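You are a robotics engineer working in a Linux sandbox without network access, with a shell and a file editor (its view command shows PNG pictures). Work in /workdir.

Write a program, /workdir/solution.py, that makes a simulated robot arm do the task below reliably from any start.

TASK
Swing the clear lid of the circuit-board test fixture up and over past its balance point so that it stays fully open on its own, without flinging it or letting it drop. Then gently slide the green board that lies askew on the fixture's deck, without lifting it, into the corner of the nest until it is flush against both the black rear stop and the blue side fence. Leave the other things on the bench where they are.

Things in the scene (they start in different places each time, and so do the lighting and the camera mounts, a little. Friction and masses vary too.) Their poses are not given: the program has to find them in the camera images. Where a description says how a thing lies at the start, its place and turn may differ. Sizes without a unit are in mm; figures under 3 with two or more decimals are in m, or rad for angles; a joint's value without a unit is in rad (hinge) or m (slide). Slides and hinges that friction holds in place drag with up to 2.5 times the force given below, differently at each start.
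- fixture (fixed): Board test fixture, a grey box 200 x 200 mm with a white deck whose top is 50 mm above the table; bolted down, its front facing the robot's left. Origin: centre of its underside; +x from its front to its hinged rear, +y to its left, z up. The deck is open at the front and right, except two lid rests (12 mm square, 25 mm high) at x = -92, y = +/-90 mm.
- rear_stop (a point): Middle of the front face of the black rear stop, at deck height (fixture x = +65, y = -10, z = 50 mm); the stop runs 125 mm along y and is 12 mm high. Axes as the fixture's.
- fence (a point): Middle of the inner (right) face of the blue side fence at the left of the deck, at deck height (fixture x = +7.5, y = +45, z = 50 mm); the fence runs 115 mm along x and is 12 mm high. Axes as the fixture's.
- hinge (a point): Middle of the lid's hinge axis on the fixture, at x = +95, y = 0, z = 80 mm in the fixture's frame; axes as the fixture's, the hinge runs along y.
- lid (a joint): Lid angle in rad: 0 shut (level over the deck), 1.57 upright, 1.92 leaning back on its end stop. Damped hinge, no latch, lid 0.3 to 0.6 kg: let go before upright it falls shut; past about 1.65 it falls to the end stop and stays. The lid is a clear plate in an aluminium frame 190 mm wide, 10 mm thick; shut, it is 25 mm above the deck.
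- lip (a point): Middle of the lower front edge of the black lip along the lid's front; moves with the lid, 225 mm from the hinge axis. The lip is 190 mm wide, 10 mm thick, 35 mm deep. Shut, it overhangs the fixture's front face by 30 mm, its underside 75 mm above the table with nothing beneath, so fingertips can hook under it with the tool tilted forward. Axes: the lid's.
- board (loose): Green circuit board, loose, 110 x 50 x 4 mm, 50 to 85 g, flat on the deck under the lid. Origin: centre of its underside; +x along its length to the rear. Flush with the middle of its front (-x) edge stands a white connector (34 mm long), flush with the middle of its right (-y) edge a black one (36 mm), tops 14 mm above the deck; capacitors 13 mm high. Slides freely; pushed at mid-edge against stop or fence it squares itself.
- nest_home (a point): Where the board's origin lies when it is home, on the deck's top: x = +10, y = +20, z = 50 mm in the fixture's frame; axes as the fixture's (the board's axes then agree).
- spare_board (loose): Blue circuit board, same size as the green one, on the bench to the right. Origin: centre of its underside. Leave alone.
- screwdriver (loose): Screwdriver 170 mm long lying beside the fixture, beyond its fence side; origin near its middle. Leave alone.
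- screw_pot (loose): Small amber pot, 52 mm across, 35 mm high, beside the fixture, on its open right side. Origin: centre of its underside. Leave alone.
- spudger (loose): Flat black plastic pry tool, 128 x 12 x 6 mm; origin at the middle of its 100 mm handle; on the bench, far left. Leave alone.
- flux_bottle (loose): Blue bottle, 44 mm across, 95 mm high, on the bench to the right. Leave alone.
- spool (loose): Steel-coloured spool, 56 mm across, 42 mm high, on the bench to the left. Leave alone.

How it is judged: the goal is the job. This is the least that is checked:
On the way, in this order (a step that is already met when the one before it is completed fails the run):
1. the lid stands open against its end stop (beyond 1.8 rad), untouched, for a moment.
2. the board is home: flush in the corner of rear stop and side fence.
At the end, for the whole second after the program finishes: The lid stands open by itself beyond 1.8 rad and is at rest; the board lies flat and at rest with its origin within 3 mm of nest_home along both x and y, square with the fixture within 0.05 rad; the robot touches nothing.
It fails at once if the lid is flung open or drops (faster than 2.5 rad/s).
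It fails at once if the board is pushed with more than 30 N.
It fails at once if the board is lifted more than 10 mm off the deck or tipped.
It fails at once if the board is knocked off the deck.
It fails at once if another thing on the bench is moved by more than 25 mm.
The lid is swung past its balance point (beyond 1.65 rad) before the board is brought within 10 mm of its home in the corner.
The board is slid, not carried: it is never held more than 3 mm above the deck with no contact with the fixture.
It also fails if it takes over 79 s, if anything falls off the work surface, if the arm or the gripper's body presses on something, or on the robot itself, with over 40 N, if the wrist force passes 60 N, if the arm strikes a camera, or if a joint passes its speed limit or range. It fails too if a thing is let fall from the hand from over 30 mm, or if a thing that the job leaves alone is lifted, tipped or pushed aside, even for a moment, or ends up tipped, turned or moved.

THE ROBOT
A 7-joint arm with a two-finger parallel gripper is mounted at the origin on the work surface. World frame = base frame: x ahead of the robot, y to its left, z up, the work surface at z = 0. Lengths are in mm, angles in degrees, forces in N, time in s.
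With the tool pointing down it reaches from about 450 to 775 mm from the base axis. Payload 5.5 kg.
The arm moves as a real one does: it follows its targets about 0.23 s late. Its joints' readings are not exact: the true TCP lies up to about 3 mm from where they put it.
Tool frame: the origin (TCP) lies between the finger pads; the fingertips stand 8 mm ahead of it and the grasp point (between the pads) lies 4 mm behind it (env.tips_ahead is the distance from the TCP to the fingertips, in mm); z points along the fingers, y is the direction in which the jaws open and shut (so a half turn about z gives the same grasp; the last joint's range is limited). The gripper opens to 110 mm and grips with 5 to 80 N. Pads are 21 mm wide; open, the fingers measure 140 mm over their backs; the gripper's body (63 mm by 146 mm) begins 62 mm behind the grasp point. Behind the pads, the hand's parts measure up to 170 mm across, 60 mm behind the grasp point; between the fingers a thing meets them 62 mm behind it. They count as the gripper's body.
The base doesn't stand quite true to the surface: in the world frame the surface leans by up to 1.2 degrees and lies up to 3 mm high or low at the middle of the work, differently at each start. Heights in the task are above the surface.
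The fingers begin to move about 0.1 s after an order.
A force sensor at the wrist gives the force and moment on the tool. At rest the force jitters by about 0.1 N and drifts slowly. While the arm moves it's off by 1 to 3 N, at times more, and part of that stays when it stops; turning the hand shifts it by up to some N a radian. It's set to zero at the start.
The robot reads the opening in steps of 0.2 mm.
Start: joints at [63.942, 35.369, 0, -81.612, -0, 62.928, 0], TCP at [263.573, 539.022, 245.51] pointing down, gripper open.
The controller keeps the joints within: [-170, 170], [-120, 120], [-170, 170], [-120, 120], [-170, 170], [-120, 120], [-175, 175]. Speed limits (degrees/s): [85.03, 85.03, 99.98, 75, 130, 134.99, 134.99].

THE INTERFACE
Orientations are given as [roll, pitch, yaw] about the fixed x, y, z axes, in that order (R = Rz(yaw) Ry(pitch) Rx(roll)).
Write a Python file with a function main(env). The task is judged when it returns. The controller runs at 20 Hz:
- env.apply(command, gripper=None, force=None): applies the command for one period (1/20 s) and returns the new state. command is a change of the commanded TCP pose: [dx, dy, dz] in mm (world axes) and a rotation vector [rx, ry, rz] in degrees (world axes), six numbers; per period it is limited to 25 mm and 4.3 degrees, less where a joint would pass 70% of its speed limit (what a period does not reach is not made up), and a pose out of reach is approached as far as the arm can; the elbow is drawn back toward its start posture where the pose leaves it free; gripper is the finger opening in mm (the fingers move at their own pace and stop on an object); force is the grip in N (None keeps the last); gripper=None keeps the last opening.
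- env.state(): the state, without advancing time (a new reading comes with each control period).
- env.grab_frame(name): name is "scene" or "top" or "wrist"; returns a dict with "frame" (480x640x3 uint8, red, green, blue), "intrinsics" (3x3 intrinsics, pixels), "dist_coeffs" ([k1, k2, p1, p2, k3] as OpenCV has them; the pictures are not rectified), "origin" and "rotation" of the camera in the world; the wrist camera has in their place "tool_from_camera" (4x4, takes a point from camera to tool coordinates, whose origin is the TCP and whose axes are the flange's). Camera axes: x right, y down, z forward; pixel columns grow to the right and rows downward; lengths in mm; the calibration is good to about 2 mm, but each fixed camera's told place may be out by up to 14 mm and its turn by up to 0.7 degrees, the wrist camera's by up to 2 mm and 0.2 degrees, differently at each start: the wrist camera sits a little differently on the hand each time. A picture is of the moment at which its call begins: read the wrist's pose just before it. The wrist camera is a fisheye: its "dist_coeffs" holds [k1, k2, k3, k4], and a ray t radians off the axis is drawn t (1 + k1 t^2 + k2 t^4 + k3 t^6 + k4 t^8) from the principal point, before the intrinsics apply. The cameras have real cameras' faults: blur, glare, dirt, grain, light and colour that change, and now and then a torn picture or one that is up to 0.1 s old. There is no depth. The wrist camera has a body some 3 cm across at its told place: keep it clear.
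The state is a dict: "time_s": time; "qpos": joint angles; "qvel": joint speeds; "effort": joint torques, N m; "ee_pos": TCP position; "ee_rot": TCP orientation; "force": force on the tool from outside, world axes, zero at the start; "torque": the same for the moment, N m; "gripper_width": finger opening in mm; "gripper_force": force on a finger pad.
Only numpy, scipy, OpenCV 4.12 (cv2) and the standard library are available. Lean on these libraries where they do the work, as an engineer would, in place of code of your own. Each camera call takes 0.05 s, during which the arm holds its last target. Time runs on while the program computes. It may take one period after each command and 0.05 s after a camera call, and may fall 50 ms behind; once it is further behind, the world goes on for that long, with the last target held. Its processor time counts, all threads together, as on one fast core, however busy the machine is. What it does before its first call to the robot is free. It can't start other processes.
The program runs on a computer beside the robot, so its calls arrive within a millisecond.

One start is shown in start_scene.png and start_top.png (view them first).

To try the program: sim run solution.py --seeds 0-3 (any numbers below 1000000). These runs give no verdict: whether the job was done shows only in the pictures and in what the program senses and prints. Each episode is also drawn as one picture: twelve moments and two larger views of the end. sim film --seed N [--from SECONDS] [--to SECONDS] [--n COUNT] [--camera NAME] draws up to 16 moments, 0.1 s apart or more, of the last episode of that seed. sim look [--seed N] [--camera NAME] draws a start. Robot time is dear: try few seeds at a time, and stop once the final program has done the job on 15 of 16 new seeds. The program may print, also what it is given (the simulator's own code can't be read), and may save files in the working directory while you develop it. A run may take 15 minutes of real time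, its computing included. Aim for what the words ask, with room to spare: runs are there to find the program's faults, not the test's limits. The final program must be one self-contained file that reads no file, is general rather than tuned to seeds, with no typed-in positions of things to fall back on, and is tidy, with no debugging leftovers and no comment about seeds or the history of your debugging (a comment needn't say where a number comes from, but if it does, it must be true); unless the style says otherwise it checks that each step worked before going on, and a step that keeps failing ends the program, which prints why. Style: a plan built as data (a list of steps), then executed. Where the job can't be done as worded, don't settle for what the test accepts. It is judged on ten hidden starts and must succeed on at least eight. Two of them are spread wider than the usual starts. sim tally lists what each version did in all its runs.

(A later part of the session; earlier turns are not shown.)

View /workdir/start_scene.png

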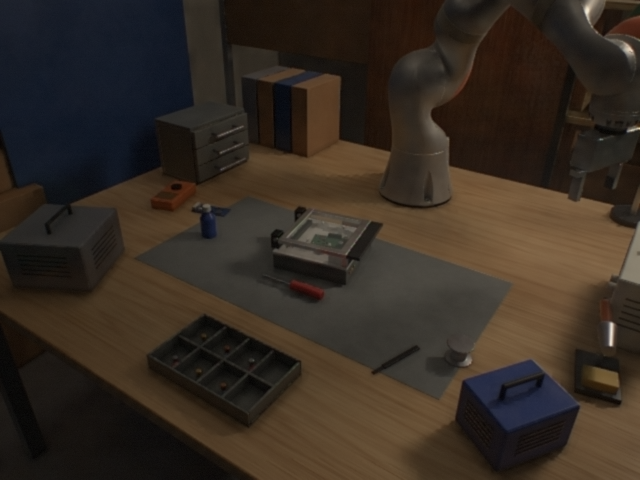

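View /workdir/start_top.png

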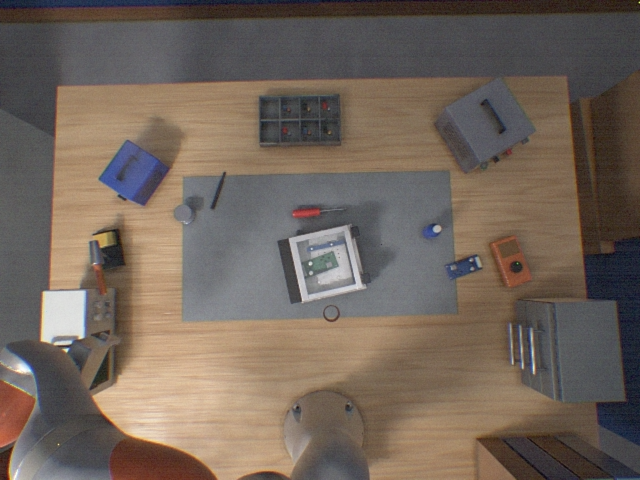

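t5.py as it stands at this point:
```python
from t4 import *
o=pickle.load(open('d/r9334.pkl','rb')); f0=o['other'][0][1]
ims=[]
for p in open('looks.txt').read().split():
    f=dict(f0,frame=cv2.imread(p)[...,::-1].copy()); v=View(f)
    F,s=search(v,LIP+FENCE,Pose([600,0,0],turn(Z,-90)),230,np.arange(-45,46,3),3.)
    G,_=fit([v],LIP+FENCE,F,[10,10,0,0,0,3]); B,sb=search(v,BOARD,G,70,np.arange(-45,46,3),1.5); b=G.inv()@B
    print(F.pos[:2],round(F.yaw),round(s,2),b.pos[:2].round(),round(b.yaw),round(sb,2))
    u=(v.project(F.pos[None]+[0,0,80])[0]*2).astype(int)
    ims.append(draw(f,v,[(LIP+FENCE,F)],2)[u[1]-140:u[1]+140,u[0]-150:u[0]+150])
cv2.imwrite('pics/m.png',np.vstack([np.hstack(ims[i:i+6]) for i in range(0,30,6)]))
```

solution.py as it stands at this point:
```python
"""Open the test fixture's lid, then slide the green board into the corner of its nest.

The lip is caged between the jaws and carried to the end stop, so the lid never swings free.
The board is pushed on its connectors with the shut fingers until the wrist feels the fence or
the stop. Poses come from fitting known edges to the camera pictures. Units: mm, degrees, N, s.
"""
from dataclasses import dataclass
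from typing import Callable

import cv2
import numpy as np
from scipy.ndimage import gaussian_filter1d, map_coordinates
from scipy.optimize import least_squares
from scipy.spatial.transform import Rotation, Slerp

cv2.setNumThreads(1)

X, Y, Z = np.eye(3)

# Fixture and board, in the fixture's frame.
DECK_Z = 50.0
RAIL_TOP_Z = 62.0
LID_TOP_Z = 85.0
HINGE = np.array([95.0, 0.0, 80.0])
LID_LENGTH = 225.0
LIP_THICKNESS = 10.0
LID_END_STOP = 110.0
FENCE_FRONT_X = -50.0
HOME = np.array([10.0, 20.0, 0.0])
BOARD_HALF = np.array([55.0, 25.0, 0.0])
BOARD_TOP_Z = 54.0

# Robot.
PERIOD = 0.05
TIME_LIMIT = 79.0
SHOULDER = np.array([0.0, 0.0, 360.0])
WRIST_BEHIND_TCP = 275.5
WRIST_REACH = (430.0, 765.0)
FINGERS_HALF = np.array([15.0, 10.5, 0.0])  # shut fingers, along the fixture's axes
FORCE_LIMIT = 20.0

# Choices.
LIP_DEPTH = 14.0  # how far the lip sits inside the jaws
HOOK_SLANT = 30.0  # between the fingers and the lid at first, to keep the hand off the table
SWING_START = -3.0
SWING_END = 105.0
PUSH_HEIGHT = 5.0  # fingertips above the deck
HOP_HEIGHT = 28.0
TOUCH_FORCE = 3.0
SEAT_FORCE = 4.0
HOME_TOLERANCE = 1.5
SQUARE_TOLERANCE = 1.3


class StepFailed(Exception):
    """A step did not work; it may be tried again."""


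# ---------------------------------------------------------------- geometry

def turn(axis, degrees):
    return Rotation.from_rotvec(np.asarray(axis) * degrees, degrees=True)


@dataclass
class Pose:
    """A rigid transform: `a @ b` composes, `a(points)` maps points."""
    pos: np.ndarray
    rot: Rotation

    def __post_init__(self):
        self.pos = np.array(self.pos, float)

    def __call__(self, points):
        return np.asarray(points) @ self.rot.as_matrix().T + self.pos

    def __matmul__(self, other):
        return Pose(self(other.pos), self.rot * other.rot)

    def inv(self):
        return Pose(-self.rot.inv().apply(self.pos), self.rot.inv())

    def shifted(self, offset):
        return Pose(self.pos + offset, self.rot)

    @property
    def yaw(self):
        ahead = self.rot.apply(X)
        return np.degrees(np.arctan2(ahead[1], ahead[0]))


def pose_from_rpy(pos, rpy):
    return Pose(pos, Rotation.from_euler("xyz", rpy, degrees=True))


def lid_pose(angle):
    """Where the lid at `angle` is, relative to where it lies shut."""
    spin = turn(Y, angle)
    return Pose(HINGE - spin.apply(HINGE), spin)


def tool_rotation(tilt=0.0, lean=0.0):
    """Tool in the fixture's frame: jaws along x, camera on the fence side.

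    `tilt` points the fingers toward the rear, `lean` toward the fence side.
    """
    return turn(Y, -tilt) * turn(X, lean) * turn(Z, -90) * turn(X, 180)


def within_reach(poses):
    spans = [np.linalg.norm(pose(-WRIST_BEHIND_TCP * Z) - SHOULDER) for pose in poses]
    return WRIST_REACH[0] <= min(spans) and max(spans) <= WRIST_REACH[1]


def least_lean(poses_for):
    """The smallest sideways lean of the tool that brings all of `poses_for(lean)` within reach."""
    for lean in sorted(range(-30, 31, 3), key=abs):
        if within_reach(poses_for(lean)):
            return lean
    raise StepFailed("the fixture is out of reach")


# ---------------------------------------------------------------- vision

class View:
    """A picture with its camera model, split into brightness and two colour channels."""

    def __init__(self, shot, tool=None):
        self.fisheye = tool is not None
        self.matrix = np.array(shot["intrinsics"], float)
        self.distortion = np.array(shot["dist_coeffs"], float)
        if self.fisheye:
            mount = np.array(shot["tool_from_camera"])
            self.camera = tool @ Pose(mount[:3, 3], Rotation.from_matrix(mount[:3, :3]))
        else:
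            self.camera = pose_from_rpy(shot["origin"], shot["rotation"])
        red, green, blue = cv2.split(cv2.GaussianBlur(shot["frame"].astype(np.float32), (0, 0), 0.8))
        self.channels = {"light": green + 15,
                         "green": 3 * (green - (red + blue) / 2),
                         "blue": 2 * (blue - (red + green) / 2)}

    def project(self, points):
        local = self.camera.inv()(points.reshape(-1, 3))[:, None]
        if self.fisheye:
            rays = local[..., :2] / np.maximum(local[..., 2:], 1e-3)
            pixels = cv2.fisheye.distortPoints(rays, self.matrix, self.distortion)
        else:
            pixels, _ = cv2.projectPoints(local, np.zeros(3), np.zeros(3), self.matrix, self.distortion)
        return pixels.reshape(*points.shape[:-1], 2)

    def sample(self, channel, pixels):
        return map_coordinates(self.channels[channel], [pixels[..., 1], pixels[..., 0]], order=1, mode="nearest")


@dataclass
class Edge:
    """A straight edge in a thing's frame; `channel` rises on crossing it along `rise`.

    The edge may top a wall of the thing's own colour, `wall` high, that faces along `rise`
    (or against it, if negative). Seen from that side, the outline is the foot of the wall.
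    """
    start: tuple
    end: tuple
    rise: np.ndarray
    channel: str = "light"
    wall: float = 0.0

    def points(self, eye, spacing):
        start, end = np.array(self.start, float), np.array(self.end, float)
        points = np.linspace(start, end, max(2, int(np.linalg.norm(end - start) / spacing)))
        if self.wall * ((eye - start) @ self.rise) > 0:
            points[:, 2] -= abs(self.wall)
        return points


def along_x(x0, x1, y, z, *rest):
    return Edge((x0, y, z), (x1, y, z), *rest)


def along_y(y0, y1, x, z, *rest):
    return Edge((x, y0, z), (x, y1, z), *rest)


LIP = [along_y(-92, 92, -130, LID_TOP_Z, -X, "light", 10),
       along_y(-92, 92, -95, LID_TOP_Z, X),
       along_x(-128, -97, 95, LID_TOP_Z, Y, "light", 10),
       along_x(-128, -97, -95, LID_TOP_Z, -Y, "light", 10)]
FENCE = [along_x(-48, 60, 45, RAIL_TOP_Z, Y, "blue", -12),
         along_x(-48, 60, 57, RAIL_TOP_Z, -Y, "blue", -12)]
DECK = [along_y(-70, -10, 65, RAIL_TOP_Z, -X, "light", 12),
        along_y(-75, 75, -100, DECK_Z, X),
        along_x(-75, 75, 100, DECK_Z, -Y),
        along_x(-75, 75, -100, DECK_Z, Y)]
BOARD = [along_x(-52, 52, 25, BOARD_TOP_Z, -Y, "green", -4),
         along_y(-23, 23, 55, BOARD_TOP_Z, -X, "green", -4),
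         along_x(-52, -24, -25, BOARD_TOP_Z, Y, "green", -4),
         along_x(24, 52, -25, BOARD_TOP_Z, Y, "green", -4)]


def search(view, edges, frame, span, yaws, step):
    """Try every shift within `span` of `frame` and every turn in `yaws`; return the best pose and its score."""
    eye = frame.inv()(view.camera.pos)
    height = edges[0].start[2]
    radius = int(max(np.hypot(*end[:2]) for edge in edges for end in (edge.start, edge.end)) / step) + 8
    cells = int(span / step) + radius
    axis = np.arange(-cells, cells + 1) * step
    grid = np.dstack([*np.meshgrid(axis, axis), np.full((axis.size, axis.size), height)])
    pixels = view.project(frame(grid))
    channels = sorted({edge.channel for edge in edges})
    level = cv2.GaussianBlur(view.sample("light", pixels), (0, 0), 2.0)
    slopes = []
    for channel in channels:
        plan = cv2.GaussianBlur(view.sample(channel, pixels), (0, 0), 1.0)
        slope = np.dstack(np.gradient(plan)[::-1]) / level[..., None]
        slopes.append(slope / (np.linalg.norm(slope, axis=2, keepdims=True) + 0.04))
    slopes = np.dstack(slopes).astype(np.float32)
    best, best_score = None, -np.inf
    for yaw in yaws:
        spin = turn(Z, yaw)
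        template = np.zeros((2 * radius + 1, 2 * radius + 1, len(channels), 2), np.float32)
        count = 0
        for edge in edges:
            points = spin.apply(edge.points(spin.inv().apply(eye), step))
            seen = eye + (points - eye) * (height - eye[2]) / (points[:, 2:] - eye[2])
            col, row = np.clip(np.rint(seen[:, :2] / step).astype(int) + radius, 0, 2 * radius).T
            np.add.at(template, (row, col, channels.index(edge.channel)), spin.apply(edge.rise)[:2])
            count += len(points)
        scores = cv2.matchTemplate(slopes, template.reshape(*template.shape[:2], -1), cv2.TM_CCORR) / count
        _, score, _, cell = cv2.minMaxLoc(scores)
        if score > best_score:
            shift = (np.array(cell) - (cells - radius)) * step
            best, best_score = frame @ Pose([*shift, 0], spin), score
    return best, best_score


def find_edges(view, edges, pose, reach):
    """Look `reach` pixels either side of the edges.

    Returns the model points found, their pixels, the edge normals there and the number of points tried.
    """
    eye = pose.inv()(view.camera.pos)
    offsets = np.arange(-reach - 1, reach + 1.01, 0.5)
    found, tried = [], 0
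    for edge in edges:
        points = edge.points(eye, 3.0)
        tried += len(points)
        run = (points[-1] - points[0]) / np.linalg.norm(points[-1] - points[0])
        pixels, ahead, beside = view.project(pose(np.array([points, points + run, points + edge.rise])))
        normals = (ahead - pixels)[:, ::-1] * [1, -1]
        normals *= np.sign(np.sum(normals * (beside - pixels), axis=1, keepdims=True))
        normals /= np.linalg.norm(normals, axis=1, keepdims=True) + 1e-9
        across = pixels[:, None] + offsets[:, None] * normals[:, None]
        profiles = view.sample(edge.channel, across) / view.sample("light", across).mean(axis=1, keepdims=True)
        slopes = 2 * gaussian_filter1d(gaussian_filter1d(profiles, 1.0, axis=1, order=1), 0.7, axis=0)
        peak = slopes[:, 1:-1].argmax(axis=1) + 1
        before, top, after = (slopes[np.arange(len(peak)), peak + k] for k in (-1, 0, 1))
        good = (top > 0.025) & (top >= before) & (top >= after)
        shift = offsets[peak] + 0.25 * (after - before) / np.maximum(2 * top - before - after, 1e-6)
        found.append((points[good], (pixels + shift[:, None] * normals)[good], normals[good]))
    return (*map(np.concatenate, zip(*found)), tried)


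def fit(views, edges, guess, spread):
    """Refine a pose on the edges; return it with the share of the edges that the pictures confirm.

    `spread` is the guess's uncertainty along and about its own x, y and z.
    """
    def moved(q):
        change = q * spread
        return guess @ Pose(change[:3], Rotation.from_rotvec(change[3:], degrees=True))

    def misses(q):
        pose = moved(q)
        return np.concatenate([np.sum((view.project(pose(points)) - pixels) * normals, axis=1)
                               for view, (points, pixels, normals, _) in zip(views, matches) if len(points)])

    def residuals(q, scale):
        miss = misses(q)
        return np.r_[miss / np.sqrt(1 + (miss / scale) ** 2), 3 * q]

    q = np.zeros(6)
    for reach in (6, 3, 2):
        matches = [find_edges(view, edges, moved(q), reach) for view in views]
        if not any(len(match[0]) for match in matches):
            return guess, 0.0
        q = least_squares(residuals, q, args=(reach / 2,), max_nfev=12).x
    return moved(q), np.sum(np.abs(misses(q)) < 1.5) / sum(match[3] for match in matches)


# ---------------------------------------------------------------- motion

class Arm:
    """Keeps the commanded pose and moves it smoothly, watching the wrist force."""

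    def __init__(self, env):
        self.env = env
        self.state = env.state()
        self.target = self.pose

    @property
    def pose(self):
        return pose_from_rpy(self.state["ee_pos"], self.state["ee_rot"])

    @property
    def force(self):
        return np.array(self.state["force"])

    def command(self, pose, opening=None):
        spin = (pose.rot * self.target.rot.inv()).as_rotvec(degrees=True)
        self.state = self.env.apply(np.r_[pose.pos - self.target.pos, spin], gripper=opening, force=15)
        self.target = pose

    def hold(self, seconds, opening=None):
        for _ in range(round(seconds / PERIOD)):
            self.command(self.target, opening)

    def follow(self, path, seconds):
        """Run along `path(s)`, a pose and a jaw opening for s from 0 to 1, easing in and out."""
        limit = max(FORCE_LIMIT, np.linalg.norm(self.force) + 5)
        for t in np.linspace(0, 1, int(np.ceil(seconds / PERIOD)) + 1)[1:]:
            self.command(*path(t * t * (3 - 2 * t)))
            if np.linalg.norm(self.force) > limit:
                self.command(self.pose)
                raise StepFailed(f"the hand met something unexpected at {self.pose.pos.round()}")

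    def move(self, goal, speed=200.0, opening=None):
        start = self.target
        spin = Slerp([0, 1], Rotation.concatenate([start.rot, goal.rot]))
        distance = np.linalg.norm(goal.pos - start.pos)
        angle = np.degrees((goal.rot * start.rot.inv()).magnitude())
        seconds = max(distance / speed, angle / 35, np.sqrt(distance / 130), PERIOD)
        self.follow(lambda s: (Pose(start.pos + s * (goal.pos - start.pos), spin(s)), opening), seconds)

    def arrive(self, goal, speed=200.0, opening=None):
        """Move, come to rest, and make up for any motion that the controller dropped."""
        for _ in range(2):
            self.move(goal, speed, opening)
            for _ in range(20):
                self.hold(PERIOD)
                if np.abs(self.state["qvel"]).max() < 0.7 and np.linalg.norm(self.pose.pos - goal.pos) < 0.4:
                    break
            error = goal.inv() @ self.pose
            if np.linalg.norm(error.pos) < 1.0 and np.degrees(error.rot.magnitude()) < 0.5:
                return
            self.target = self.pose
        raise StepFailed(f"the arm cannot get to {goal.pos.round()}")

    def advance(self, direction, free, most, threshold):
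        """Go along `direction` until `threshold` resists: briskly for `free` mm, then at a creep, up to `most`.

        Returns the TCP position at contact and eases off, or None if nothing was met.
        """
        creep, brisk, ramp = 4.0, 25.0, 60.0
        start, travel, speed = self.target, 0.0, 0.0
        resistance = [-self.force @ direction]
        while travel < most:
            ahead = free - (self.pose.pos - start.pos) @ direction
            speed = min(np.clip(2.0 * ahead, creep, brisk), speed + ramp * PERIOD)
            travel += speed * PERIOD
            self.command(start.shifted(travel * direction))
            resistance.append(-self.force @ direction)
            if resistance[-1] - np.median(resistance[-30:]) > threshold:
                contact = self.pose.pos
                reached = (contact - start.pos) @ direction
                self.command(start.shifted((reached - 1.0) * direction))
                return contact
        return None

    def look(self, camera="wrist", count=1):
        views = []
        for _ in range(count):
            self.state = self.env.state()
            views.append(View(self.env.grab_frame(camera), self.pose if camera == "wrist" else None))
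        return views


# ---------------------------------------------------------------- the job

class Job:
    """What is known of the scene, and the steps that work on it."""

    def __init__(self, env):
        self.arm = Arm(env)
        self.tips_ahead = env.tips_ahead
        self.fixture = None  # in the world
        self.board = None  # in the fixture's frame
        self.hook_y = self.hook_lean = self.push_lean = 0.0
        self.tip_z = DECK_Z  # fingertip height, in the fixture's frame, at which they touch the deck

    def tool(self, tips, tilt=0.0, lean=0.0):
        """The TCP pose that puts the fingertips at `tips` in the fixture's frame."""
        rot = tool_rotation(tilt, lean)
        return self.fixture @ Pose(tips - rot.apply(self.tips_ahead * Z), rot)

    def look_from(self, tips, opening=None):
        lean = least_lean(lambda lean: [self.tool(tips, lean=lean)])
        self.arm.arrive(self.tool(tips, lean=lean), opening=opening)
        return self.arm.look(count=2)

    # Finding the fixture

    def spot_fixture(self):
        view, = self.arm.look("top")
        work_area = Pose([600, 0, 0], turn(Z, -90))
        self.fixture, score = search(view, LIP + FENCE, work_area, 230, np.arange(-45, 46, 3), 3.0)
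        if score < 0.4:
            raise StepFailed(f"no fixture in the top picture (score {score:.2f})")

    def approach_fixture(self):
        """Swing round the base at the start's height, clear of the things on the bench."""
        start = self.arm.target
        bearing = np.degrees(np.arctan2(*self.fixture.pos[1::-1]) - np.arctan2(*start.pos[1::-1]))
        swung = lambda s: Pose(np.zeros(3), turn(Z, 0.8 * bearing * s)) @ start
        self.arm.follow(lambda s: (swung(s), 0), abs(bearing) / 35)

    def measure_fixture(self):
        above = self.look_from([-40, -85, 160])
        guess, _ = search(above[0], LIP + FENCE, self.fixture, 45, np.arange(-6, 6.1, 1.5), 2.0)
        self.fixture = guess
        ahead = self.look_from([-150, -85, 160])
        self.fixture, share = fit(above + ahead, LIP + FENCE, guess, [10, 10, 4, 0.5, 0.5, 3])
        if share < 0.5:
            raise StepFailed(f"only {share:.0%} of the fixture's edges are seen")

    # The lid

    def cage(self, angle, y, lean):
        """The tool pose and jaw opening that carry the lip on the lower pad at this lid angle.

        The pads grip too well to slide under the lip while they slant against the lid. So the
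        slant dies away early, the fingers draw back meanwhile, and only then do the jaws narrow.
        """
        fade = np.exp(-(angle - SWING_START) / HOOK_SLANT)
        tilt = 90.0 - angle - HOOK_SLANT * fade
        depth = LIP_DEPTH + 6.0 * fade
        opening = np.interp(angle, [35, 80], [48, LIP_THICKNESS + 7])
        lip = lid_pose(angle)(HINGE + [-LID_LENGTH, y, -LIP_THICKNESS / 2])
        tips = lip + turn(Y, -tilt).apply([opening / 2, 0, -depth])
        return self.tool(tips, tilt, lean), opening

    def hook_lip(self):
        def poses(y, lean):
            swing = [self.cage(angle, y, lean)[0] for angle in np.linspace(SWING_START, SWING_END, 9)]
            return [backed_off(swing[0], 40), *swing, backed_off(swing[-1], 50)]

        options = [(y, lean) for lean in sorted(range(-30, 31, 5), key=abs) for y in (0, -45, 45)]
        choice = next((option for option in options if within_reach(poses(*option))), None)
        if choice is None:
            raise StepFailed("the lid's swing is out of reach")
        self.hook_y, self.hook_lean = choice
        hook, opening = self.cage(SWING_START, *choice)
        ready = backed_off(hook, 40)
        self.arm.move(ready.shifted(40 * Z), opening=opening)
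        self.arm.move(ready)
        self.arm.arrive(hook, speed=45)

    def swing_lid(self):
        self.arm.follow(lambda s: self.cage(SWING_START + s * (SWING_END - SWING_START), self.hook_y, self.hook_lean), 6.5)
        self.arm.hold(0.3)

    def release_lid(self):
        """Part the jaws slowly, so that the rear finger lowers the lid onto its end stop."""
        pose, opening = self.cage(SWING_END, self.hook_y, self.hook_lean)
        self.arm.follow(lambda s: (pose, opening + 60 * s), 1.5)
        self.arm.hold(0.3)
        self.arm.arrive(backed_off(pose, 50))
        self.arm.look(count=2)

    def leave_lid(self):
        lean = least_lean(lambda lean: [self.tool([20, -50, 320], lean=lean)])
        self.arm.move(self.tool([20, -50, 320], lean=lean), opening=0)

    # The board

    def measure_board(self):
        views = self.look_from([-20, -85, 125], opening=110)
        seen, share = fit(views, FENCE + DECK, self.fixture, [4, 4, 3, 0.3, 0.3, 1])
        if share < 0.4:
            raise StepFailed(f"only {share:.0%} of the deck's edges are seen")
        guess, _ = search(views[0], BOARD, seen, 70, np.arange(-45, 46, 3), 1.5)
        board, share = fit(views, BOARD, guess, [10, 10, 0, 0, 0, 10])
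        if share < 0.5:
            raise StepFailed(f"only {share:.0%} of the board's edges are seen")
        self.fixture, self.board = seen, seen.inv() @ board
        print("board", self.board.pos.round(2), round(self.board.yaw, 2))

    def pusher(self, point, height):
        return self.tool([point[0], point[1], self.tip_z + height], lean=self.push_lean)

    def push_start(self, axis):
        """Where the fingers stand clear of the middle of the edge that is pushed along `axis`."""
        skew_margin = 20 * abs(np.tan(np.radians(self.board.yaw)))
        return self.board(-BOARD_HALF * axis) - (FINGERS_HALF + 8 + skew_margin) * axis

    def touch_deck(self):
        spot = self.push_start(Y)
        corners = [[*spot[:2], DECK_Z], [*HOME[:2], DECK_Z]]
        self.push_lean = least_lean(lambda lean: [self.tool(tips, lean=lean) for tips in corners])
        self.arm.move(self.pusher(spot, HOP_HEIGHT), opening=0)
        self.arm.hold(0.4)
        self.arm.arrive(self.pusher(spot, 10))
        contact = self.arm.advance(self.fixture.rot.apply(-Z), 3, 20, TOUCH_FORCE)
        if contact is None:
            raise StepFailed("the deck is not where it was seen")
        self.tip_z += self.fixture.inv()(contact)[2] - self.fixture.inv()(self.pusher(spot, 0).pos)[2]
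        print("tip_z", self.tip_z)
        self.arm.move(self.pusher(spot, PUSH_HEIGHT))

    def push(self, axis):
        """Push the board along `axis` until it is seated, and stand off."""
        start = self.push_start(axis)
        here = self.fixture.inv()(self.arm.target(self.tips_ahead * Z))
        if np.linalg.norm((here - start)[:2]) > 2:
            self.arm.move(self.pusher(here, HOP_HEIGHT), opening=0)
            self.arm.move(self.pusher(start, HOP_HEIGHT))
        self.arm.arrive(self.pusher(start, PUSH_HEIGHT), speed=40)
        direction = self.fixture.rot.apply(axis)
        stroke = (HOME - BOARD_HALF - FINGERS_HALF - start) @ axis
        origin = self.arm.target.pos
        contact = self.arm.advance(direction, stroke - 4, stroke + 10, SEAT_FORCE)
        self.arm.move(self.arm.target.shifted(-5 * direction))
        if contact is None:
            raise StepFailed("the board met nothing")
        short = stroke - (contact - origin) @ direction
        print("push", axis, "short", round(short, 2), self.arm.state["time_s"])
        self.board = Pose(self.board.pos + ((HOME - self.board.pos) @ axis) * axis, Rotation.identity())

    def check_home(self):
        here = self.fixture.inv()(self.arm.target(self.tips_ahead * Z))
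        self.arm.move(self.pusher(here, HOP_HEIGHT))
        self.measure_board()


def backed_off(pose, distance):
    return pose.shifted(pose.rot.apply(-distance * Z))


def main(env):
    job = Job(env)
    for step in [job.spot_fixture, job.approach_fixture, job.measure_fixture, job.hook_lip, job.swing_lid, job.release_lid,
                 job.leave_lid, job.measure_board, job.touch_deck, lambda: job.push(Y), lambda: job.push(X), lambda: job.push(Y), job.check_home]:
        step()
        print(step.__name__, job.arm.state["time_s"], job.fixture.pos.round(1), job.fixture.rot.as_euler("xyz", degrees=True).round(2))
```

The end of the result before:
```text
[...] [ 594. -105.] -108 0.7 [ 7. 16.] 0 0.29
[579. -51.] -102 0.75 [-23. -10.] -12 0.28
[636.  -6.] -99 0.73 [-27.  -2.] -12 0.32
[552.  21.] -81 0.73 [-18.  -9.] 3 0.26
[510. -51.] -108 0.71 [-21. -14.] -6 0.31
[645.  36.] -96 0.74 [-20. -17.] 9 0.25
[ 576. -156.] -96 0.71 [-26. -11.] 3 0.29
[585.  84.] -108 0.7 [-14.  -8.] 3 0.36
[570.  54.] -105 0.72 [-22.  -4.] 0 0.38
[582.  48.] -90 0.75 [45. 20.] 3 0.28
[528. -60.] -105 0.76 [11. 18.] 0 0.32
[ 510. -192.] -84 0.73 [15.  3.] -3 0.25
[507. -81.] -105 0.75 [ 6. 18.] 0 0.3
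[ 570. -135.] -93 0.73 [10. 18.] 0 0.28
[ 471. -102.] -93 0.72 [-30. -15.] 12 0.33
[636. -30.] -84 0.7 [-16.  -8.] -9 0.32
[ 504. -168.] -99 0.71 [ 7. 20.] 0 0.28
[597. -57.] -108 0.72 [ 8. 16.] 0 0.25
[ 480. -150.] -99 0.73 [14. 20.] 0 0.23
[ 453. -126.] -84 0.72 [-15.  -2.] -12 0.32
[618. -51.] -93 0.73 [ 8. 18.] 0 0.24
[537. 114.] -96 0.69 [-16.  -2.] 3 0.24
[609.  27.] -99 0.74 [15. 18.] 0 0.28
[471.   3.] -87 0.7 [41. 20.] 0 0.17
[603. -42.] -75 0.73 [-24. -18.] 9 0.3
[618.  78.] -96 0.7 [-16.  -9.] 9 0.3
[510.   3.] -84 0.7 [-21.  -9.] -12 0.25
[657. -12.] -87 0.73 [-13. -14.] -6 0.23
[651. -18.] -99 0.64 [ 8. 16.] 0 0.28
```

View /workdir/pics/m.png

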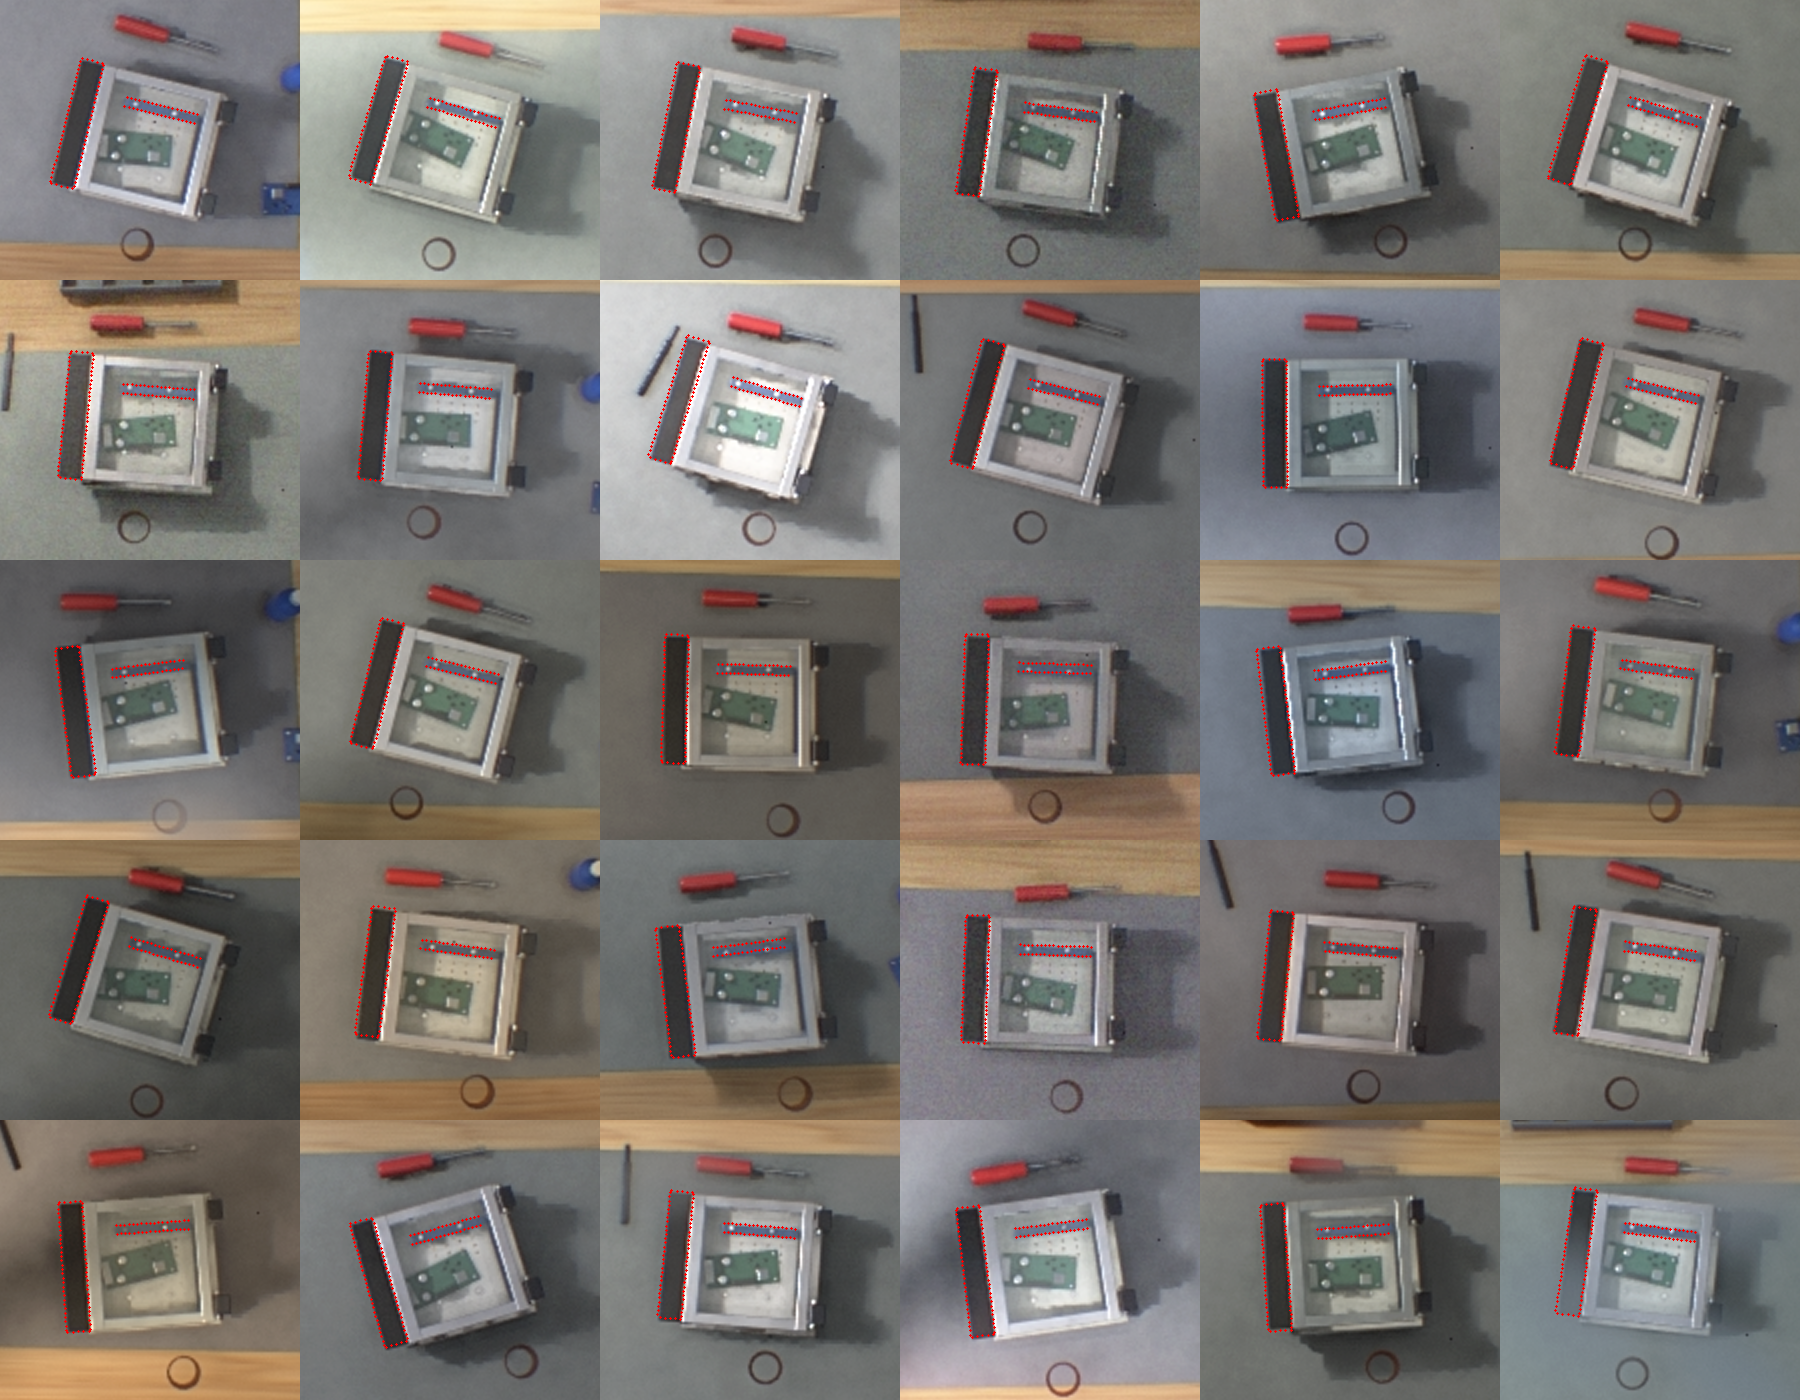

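```bash
cd /workdir; python3 - <<'E'
s=open('solution.py').read()
s=s.replace('''        red, green, blue = cv2.split(cv2.GaussianBlur(shot["frame"].astype(np.float32), (0, 0), 0.8))
        self.channels = {"light": green + 15,
                         "green": 3 * (green - (red + blue) / 2),
''','''        image = cv2.GaussianBlur(shot["frame"].astype(np.float32), (0, 0), 0.8) + 1
        middle = image[120:280:4, 220:420:4].reshape(-1, 3)  # mostly grey mat and white deck
        red, green, blue = cv2.split(image / np.median(middle / middle[:, 1:2], axis=0))
        self.channels = {"light": green + 15,
                         "green": 4 * np.maximum(green - np.maximum(red, blue), 0),
''')
s=s.replace('''         along_x(24, 52, -25, BOARD_TOP_Z, Y, "green", -4)]
''','''         along_x(24, 52, -25, BOARD_TOP_Z, Y, "green", -4),
         along_y(18, 24, -55, BOARD_TOP_Z, X, "green", -4),
         along_y(-24, -18, -55, BOARD_TOP_Z, X, "green", -4)]
''')
s=s.replace('''# ---------------------------------------------------------------- motion
''','''def green_share(view, board):
    """How much of the face of a board at this pose looks green."""
    face = np.mgrid[-50:51:4, -21:22:3, BOARD_TOP_Z:BOARD_TOP_Z + 1].reshape(3, -1).T
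    pixels = view.project(board(face))
    return np.mean(view.sample("green", pixels) > 0.2 * view.sample("light", pixels))


def lid_angle(views, fixture):
    """The angle of the raised lid, seen from above its lip, and how dark the lip is against what lies behind."""
    angles = np.arange(70.0, 120.0, 0.5)
    contrasts = np.zeros(len(angles))
    lip = np.linspace(HINGE + [-LID_LENGTH, -80, 2], HINGE + [-LID_LENGTH, 80, 2], 40)
    for i, angle in enumerate(angles):
        points = (fixture @ lid_pose(angle))(np.array([lip, lip + 6 * Z]))
        for view in views:
            on, behind = view.sample("light", view.project(points))
            contrasts[i] += np.median(np.log(behind / on)) / len(views)
    return angles[contrasts.argmax()], contrasts.max()


# ---------------------------------------------------------------- motion
''')
s=s.replace('''        creep, brisk, ramp = 4.0, 25.0, 60.0''','''        creep, brisk, ramp = 3.0, 20.0, 60.0''')
s=s.replace('''TOUCH_FORCE = 3.0
SEAT_FORCE = 4.0
''','''TOUCH_FORCE = 2.0
SEAT_FORCE = 3.0
''')
s=s.replace('''    def look(self, camera="wrist", count=1):''','''    def look(self, camera="wrist", count=2):''')
s=s.replace('''def within_reach(''','''def backed_off(tool, distance):
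    return tool.shifted(tool.rot.apply(-distance * Z))


def within_reach(''')
s=s.replace("FENCE_FRONT_X = -50.0\n","").replace("LID_END_STOP = 110.0\n","LID_OPEN = 104.0\n")
a=s.index("class Job:")
s=s[:a]+'''class Job:
    """What is known of the scene, and the actions that work on it. An action that finds it has not worked raises."""

    def __init__(self, env):
        self.arm = Arm(env)
        self.tips_ahead = env.tips_ahead
        self.fixture = None  # in the world
        self.board = None  # in the fixture's frame
        self.hook = None  # where along the lip it is held, and the tool's lean there
        self.push_lean = 0.0
        self.deck_z = DECK_Z  # as the fingertips find it

    def tool(self, tips, tilt=0.0, lean=0.0):
        """The TCP pose that puts the fingertips at `tips` in the fixture's frame."""
        rot = tool_rotation(tilt, lean)
        return self.fixture @ Pose(tips - rot.apply(self.tips_ahead * Z), rot)

    def upright(self, tips):
        """The same, with the tool as near to vertical as the arm's reach allows."""
        return self.tool(tips, lean=least_lean(lambda lean: [self.tool(tips, lean=lean)]))

    @property
    def tips(self):
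        return self.fixture.inv()(self.arm.target(self.tips_ahead * Z))

    # Finding the fixture

    def spot_fixture(self):
        view, = self.arm.look("top", count=1)
        work_area = Pose([600, 0, 0], turn(Z, -90))
        self.fixture, score = search(view, LIP + FENCE, work_area, 280, np.arange(-45, 46, 3), 3.0)
        require(score > 0.4, f"no fixture in the top picture (score {score:.2f})")

    def approach_fixture(self):
        """Turn about the base at the start's height, clear of the things on the bench."""
        start = self.arm.target
        bearing = np.degrees(np.arctan2(*self.fixture.pos[1::-1]) - np.arctan2(*start.pos[1::-1]))
        self.arm.follow(lambda s: (Pose(np.zeros(3), turn(Z, 0.8 * bearing * s)) @ start, 0), abs(bearing) / 35)

    def measure_fixture(self):
        views = []
        for x in (-40, -150):
            self.arm.arrive(self.upright([x, -75, 165]), opening=0)
            views += self.arm.look()
        guess, _ = search(views[0], LIP + FENCE, self.fixture, 45, np.arange(-6, 6.1, 1.5), 2.0)
        fixture, share = fit(views, LIP + FENCE, guess, [10, 10, 4, 0.5, 0.5, 3])
        require(share > 0.45, f"only {share:.0%} of the lip's and fence's edges are seen")
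        self.fixture = fixture

    # The lid

    def cage(self, angle, y, lean):
        """The tool pose and jaw opening that carry the lip on the lower pad at this lid angle.

        The pads grip too well to slide in under the lip while they slant against the lid. So the
        slant dies away early, the fingers draw back meanwhile, and only then do the jaws narrow.
        """
        fade = np.exp(-(angle - SWING_START) / HOOK_SLANT)
        tilt = 90.0 - angle - HOOK_SLANT * fade
        depth = LIP_DEPTH + 7.0 * fade
        opening = np.interp(angle, [35, 80], [48, LIP_THICKNESS + 7])
        lip = lid_pose(angle)(HINGE + [-LID_LENGTH, y, -LIP_THICKNESS / 2])
        tips = lip + turn(Y, -tilt).apply([opening / 2, 0, -depth])
        return self.tool(tips, tilt, lean), opening

    def choose_hook(self):
        """Hold the lip as squarely and as near its middle as keeps the whole swing within reach."""
        for lean in sorted(range(-30, 31, 5), key=abs):
            for y in (0, -50, 50):
                swing = [self.cage(angle, y, lean)[0] for angle in np.linspace(SWING_START, SWING_END, 9)]
                if within_reach([backed_off(swing[0], 40), *swing, backed_off(swing[-1], 50)]):
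                    self.hook = y, lean
                    return
        raise StepFailed("the lid's swing is out of reach")

    def hook_lip(self):
        hook, opening = self.cage(SWING_START, *self.hook)
        ready = backed_off(hook, 40)
        self.arm.move(ready.shifted(40 * Z), opening=opening)
        self.arm.move(ready, speed=60)
        try:
            self.arm.arrive(hook, speed=35)
        except StepFailed:
            self.arm.move(ready)
            self.arm.move(ready.shifted(80 * Z))
            raise

    def swing_lid(self):
        self.arm.follow(lambda s: self.cage(SWING_START + s * (SWING_END - SWING_START), *self.hook), 7.5)
        self.arm.hold(0.3)

    def release_lid(self):
        """Part the jaws slowly, so that the rear finger lowers the lid onto its end stop, and withdraw."""
        pose, opening = self.cage(SWING_END, *self.hook)
        self.arm.follow(lambda s: (pose, opening + 60 * s), 2.0)
        self.arm.hold(0.3)
        self.arm.arrive(backed_off(pose, 50))

    def check_lid(self):
        self.arm.hold(0.3)
        angle, contrast = lid_angle(self.arm.look(), self.fixture)
        require(contrast > 0.08, "the raised lid is not seen")
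        require(angle > LID_OPEN, f"the lid stands at only {angle:.0f} degrees")
        print(f"lid open at {angle:.1f} degrees")

    def leave_lid(self):
        self.arm.move(self.upright([20, -50, 320]))

    # The board

    def measure_board(self):
        if self.tips[2] < self.deck_z + HOP_HEIGHT:
            self.arm.move(self.arm.target.shifted(HOP_HEIGHT * Z))
        self.arm.arrive(self.upright([-20, -85, 125]), opening=110)
        views = self.arm.look(count=3)
        fixture, share = fit(views, FENCE + DECK, self.fixture, [4, 4, 3, 0.3, 0.3, 1])
        require(share > 0.4, f"only {share:.0%} of the deck's edges are seen")
        guess, _ = search(views[-1], BOARD, fixture, 60, np.arange(-45, 46, 3), 1.5)
        board, share = fit(views, BOARD, guess, [10, 10, 0, 0, 0, 10])
        require(share > 0.4 and green_share(views[-1], board) > 0.35, "the board is not seen on the deck")
        self.fixture, self.board = fixture, fixture.inv() @ board
        print(f"board at x {self.board.pos[0]:.1f}, y {self.board.pos[1]:.1f} mm, turned {self.board.yaw:.1f} degrees")

    def pusher(self, point, height):
        return self.tool([point[0], point[1], self.deck_z + height], lean=self.push_lean)

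    def push_start(self, axis):
        """Where the fingers stand clear of the middle of the edge that is pushed along `axis`."""
        skew_margin = 20 * abs(np.tan(np.radians(self.board.yaw)))
        return self.board(-BOARD_HALF * axis) - (FINGERS_HALF + 9 + skew_margin) * axis

    def hop_to(self, point, height):
        """Go over the board's parts to `point` and come down there, with the fingers shut."""
        if np.linalg.norm((self.tips - point)[:2]) > 2:
            if self.tips[2] < self.deck_z + HOP_HEIGHT:
                self.arm.move(self.pusher(self.tips, HOP_HEIGHT))
            self.arm.move(self.pusher(point, HOP_HEIGHT), opening=0)
            self.arm.hold(0.2)
        self.arm.arrive(self.pusher(point, height), speed=35)

    def touch_deck(self):
        """Feel for the deck beside the board, so that the fingers push low on the connectors."""
        spot = self.push_start(Y)
        places = [spot, self.push_start(X), HOME - (BOARD_HALF + FINGERS_HALF + 10) * Y, HOME - BOARD_HALF * X]
        self.push_lean = least_lean(lambda lean: [self.tool([x, y, DECK_Z], lean=lean) for x, y, _ in places])
        self.hop_to(spot, 8)
        touch = self.arm.advance(self.fixture.rot.apply(-Z), 4, 16, TOUCH_FORCE)
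        require(touch is not None, "the deck is not where it was seen")
        self.deck_z += 8 - touch

    def push(self, axis):
        """Push the board along `axis` until it is seated there, and stand off."""
        start = self.push_start(axis)
        self.hop_to(start, PUSH_HEIGHT)
        direction = self.fixture.rot.apply(axis)
        stroke = (HOME - BOARD_HALF - FINGERS_HALF - start) @ axis
        went = self.arm.advance(direction, stroke - 5, stroke + 8, SEAT_FORCE)
        self.arm.move(self.arm.target.shifted(-5 * direction))
        require(went is not None, "the board met nothing")
        require(went > stroke - 7, f"the board stuck {stroke - went:.0f} mm short")
        self.board = Pose(self.board.pos + ((HOME - self.board.pos) @ axis) * axis, Rotation.identity())

    def check_home(self):
        off = np.abs(self.board.pos - HOME)[:2].max()
        require(off < HOME_TOLERANCE and abs(self.board.yaw) < SQUARE_TOLERANCE,
                f"the board is {off:.1f} mm and {self.board.yaw:.1f} degrees from home")


@dataclass
class Step:
    """One line of the plan. After a failure the plan resumes at `resume`, or else at this step."""
    name: str
    action: Callable
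    args: tuple = ()
    tries: int = 3
    resume: str = ""


PLAN = [
    Step("spot the fixture", Job.spot_fixture),
    Step("approach the fixture", Job.approach_fixture, tries=1),
    Step("measure the fixture", Job.measure_fixture),
    Step("choose a hold on the lip", Job.choose_hook, tries=1),
    Step("hook the lip", Job.hook_lip, tries=2, resume="measure the fixture"),
    Step("swing the lid", Job.swing_lid, tries=1),
    Step("release the lid", Job.release_lid, tries=1),
    Step("check that the lid stays open", Job.check_lid),
    Step("leave the lid", Job.leave_lid, tries=1),
    Step("find the board", Job.measure_board),
    Step("touch the deck", Job.touch_deck, resume="find the board"),
    Step("push to the fence", Job.push, (Y,), resume="find the board"),
    Step("push to the rear stop", Job.push, (X,), resume="find the board"),
    Step("press to the fence again", Job.push, (Y,), resume="find the board"),
    Step("look at the board", Job.measure_board),
    Step("check that the board is home", Job.check_home, tries=2, resume="push to the fence"),
]


def main(env):
    job = Job(env)
    names = [step.name for step in PLAN]
    failures = Counter()
    index = 0
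    while index < len(PLAN):
        step = PLAN[index]
        if env.state()["time_s"] > LAST_STEP_TIME:
            print(f"Stopped: no time is left to {step.name}.")
            return
        try:
            step.action(job, *step.args)
            index += 1
        except StepFailed as reason:
            failures[step.name] += 1
            if failures[step.name] >= step.tries:
                print(f"Stopped: could not {step.name}: {reason}.")
                return
            print(f"Trying again: could not {step.name}: {reason}.")
            index = names.index(step.resume or step.name)
    print("Done: the lid is open and the board is home.")
'''
s=s.replace("TIME_LIMIT = 79.0\n","").replace("SQUARE_TOLERANCE = 1.3\n","SQUARE_TOLERANCE = 1.3\nLAST_STEP_TIME = 72.0  # no step is begun later\n")
s=s.replace("from dataclasses","from collections import Counter\nfrom dataclasses")
s=s.replace('''may be tried again."""
''','''may be tried again."""


def require(condition, reason):
    if not condition:
        raise StepFailed(reason)
''')
s=s.replace("Returns the TCP position at contact and eases off, or None if nothing was met.","Eases off on contact and returns how far that was, or None if nothing was met.")
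s=s.replace('''            ahead = free - (self.pose.pos - start.pos) @ direction
            speed = min(np.clip(2.0 * ahead, creep, brisk), speed + ramp * PERIOD)
''','''            speed = min(np.clip(2.0 * (free - reached), creep, brisk), speed + ramp * PERIOD)
''').replace("start, travel, speed = self.target, 0.0, 0.0","start, travel, reached, speed = self.target, 0.0, 0.0, 0.0")
s=s.replace('''            resistance.append(-self.force @ direction)
''','''            reached = (self.pose.pos - start.pos) @ direction
            resistance.append(-self.force @ direction)
''').replace('''                contact = self.pose.pos
                reached = (contact - start.pos) @ direction
''','').replace("                return contact\n","                return reached\n")
open('solution.py','w').write(s)
h=open('harness.txt').read()
h=h.replace("def main(env):",'''_la=lid_angle
def lid_angle(*a):
    r=_la(*a); print('  lid',np.round(r,2)); return r
_gs=green_share
def green_share(*a):
    r=_gs(*a); print('  green',round(r,2)); return r
_adv=Arm.advance
def _a(s,d,free,most,th):
    r=_adv(s,d,free,most,th); print('  adv past free',r and round(r-free,1),'t',round(s.state['time_s'],1)); return r
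Arm.advance=_a
_hk=Job.hook_lip
def _h(j): print('  hook',j.hook); _hk(j)
[s for s in PLAN if s.action is _hk][0].action=_h
def main(env):''').replace("        _pk.dump","        t=np.array([l[2]['time_s'] for l in e.log]); f=np.array([np.linalg.norm(l[2]['force']) for l in e.log]); print('Fmax per 4s',[round(float(f[(t>a)&(t<=a+4)].max()),1) for a in np.arange(0,t[-1]-.5,4)])\n        _pk.dump")
open('harness.txt','w').write(h)
E
cat > kin.py <<'E'
from solution import *
import itertools,io,contextlib
np.set_printoptions(suppress=True,linewidth=170,precision=0)
AX=[Z,Y,Z,-Y,Z,Y,Z]; OFF=[0,360,0,420,0,400,0]
def rot(a,t):
    K=np.array([[0,-a[2],a[1]],[a[2],0,-a[0]],[-a[1],a[0],0]]); return np.eye(3)+np.sin(t)*K+(1-np.cos(t))*K@K
def fk(q):
    R=np.eye(3);p=np.zeros(3);ps=[];ax=[]
    for a,o,t in zip(AX,OFF,q): p=p+R[:,2]*o; ps.append(p); ax.append(R@a); R=R@rot(a,t)
    e=p+R[:,2]*275.5; ax=np.array(ax); return e,R,np.vstack([np.cross(ax,e-np.array(ps)).T/300,ax.T])
q0=np.radians([63.942,35.369,0,-81.612,0,62.928,0])
class Env:
    tips_ahead=8.
    def __init__(s): s.q=q0.copy(); s.p,s.R,_=fk(s.q); s.Q=[s.q.copy()]; s.P=[]
    def state(s): return dict(ee_pos=s.p.copy(),ee_rot=Rotation.from_matrix(s.R).as_euler('xyz',degrees=True),force=np.zeros(3),qvel=np.zeros(7),time_s=0)
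    def apply(s,c,gripper=None,force=None):
        s.p=s.p+c[:3]; s.R=Rotation.from_rotvec(c[3:],degrees=True).as_matrix()@s.R
        for i in range(2):
            e,R,J=fk(s.q); err=np.r_[(s.p-e)/300,Rotation.from_matrix(s.R@R.T).as_rotvec()]; Jp=np.linalg.pinv(J)
            s.q=s.q+Jp@err+(np.eye(7)-Jp@J)@(q0-s.q)*(.03 if i==0 else 0)
        s.Q.append(s.q.copy()); s.P.append(s.p-s.R[:,2]*275.5); return s.state()
def run(a):
    x,y,yaw=a; e=Env(); j=Job(e); j.fixture=Pose([x,y,0],turn(Z,yaw))
    try:
        j.approach_fixture()
        for xx in (-40,-150): j.arm.arrive(j.upright([xx,-75,165]))
        j.choose_hook(); j.hook_lip(); j.swing_lid(); j.release_lid(); j.leave_lid(); j.arm.arrive(j.upright([-20,-85,125]))
        j.board=Pose([-25,-22,0],turn(Z,12)); adv=j.arm.advance
        j.arm.advance=lambda d,f,m,t:(j.arm.move(j.arm.target.shifted(d*(f+4)),20),f+4)[1]
        j.touch_deck(); j.push(Y); j.push(X); j.push(Y); j.arm.arrive(j.upright([-20,-85,125]))
    except StepFailed as r: return f'{a} {r}'
    Q=np.degrees(e.Q); v=np.abs(np.diff(Q,axis=0)).max(0)*20/[85,85,100,75,130,135,135]
    return f'{a} {j.hook} {j.push_lean} {np.abs(Q).max(0)} q4min {-Q[:,3].max():.0f} v {v*100}'
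if __name__=='__main__':
    from multiprocessing import Pool
    for r in Pool(4).map(run,list(itertools.product([460,500,650,700],[-200,-30,130],[-115,-90,-65]))): print(r)
E
OMP_NUM_THREADS=1 python3 kin.py; python3 t5.py
```

```text
(460, -200, -115) (0, 0) 0 [ 64.  75.  43. 116.  30.  81.  41.] q4min 74 v [50. 44. 15. 52. 21. 24. 33.]
(460, -200, -90) (0, 0) 0 [ 64.  72.  52. 117.  24.  90.  54.] q4min 67 v [49. 46. 22. 62. 26. 25. 38.]
(460, -200, -65) the lid's swing is out of reach
(460, -30, -115) (0, 0) -6 [ 64.  77.  40. 117.  28.  99.  47.] q4min 59 v [43. 44. 13. 53. 23. 33. 43.]
(460, -30, -90) (0, 0) -9 [ 64.  70.  41. 116.  26.  80.  45.] q4min 82 v [46. 42. 15. 50. 23. 18. 35.]
(460, -30, -65) (50, 0) -12 [ 76.  69.  48. 117.  31.  90.  53.] q4min 64 v [47. 42. 20. 70. 27. 25. 40.]
(460, 130, -115) the lid's swing is out of reach
(460, 130, -90) (0, 0) -3 [ 64.  75.  32. 117.  26.  96.  47.] q4min 61 v [42. 44. 13. 56. 22. 32. 40.]
(460, 130, -65) (0, 0) -6 [ 80.  68.  37. 116.  26.  82.  48.] q4min 82 v [40. 40. 17. 52. 26. 19. 32.]
(500, -200, -115) (0, 0) 0 [ 64.  77.  41. 112.  30.  85.  38.] q4min 64 v [48. 43. 15. 46. 20. 25. 29.]
(500, -200, -90) (0, 0) 0 [ 64.  73.  49. 116.  24.  92.  50.] q4min 60 v [52. 49. 26. 65. 28. 25. 39.]
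(500, -200, -65) the lid's swing is out of reach
(500, -30, -115) (0, 0) 0 [ 64.  81.  36. 116.  30. 104.  45.] q4min 47 v [44. 44. 13. 57. 21. 34. 39.]
(500, -30, -90) (0, 0) 0 [ 64.  72.  40. 117.  26.  82.  42.] q4min 80 v [45. 44. 18. 53. 23. 23. 31.]
(500, -30, -65) (0, 0) -3 [ 77.  70.  51. 116.  31.  91.  55.] q4min 64 v [54. 44. 24. 67. 31. 26. 44.]
(500, 130, -115) the lid's swing is out of reach
(500, 130, -90) (0, 0) 0 [ 64.  78.  32. 114.  27.  98.  44.] q4min 53 v [43. 44. 13. 52. 20. 32. 36.]
(500, 130, -65) (0, 0) 0 [ 77.  70.  37. 116.  25.  84.  44.] q4min 74 v [42. 42. 20. 52. 26. 26. 32.]
(650, -200, -115) (-50, 10) 0 [64. 83. 40. 86. 34. 88. 37.] q4min 46 v [39. 33. 17. 37. 21. 22. 26.]
(650, -200, -90) (-50, 5) 0 [64. 76. 48. 90. 24. 93. 42.] q4min 43 v [45. 37. 28. 47. 25. 23. 30.]
(650, -200, -65) the lid's swing is out of reach
(650, -30, -115) (-50, 25) 0 [ 64.  84.  41. 111.  40.  87.  45.] q4min 47 v [38. 39. 15. 65. 24. 39. 35.]
(650, -30, -90) (0, 0) 0 [64. 82. 37. 93. 22. 91. 33.] q4min 46 v [39. 41. 19. 51. 21. 23. 21.]
(650, -30, -65) (-50, 10) 0 [ 76.  80.  59. 109.  24.  91.  52.] q4min 45 v [67. 52. 44. 52. 32. 24. 42.]
(650, 130, -115) the lid's swing is out of reach
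(650, 130, -90) (-50, 10) 0 [64. 83. 35. 89. 30. 92. 40.] q4min 44 v [38. 34. 16. 38. 21. 22. 28.]
(650, 130, -65) (-50, 0) 0 [68. 74. 38. 91. 25. 95. 37.] q4min 45 v [41. 35. 24. 51. 24. 23. 28.]
(700, -200, -115) (-50, 20) 0 [64. 84. 42. 85. 39. 82. 37.] q4min 40 v [39. 28. 19. 50. 23. 27. 30.]
(700, -200, -90) (-50, 15) 0 [64. 79. 52. 90. 28. 83. 42.] q4min 47 v [47. 38. 32. 38. 25. 23. 29.]
(700, -200, -65) the lid's swing is out of reach
(700, -30, -115) the lid's swing is out of reach
(700, -30, -90) (-50, 0) 0 [64. 82. 37. 82. 22. 91. 33.] q4min 46 v [39. 36. 19. 34. 21. 22. 20.]
(700, -30, -65) (-50, 20) 0 [ 78.  87.  64. 109.  27.  84.  53.] q4min 45 v [71. 62. 54. 37. 30. 27. 40.]
(700, 130, -115) the lid's swing is out of reach
(700, 130, -90) (-50, 20) 0 [64. 83. 37. 89. 34. 81. 40.] q4min 45 v [38. 29. 19. 50. 23. 27. 31.]
(700, 130, -65) (-50, 10) 0 [70. 76. 43. 86. 28. 86. 38.] q4min 46 v [44. 33. 29. 36. 26. 23. 29.]
[ 510. -150.] -105 0.75 [-12. -10.] 3 0.3
[ 594. -105.] -108 0.7 [-32.  -8.] -3 0.14
[579. -51.] -102 0.75 [-24. -13.] -12 0.23
[636.  -6.] -99 0.73 [-30.  -3.] -12 0.3
[552.  21.] -81 0.72 [-18.  -8.] 3 0.22
[510. -51.] -108 0.7 [-24. -15.] -3 0.21
[645.  36.] -96 0.74 [-17. -18.] 6 0.21
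[ 576. -156.] -96 0.71 [-29. -14.] 3 0.24
[585.  84.] -108 0.7 [-12.  -6.] 0 0.34
[570.  54.] -105 0.72 [-22.  -4.] 0 0.34
[582.  48.] -90 0.76 [-16.  -9.] 9 0.22
[528. -60.] -105 0.75 [-20.  -2.] -12 0.25
[ 510. -192.] -84 0.73 [-21.   2.] 9 0.26
[507. -81.] -105 0.74 [-21.  -0.] -9 0.26
[ 570. -135.] -93 0.72 [-21.  -7.] -12 0.27
[ 471. -102.] -93 0.72 [-32. -16.] 15 0.28
[633. -30.] -84 0.71 [-20. -10.] -9 0.3
[ 504. -168.] -99 0.71 [ 2. 16.] 0 0.28
[597. -57.] -108 0.72 [-20. -12.] 9 0.18
[ 480. -150.] -99 0.71 [-27. -15.] -3 0.29
[ 453. -126.] -84 0.72 [-18.   2.] -12 0.26
[618. -51.] -93 0.72 [-3. 15.] 0 0.24
[537. 114.] -96 0.68 [-15.  -2.] 3 0.3
[609.  27.] -99 0.74 [ 9. -8.] -15 0.16
[471.   3.] -87 0.68 [ 8. 12.] 0 0.23
[603. -42.] -75 0.73 [-27. -18.] 12 0.21
[618.  78.] -96 0.7 [-13. -10.] 9 0.27
[510.   3.] -84 0.7 [-14.  -9.] -15 0.26
[657. -12.] -87 0.73 [-15. -20.] 0 0.25
[651. -18.] -99 0.65 [-22.  -8.] -3 0.2
```

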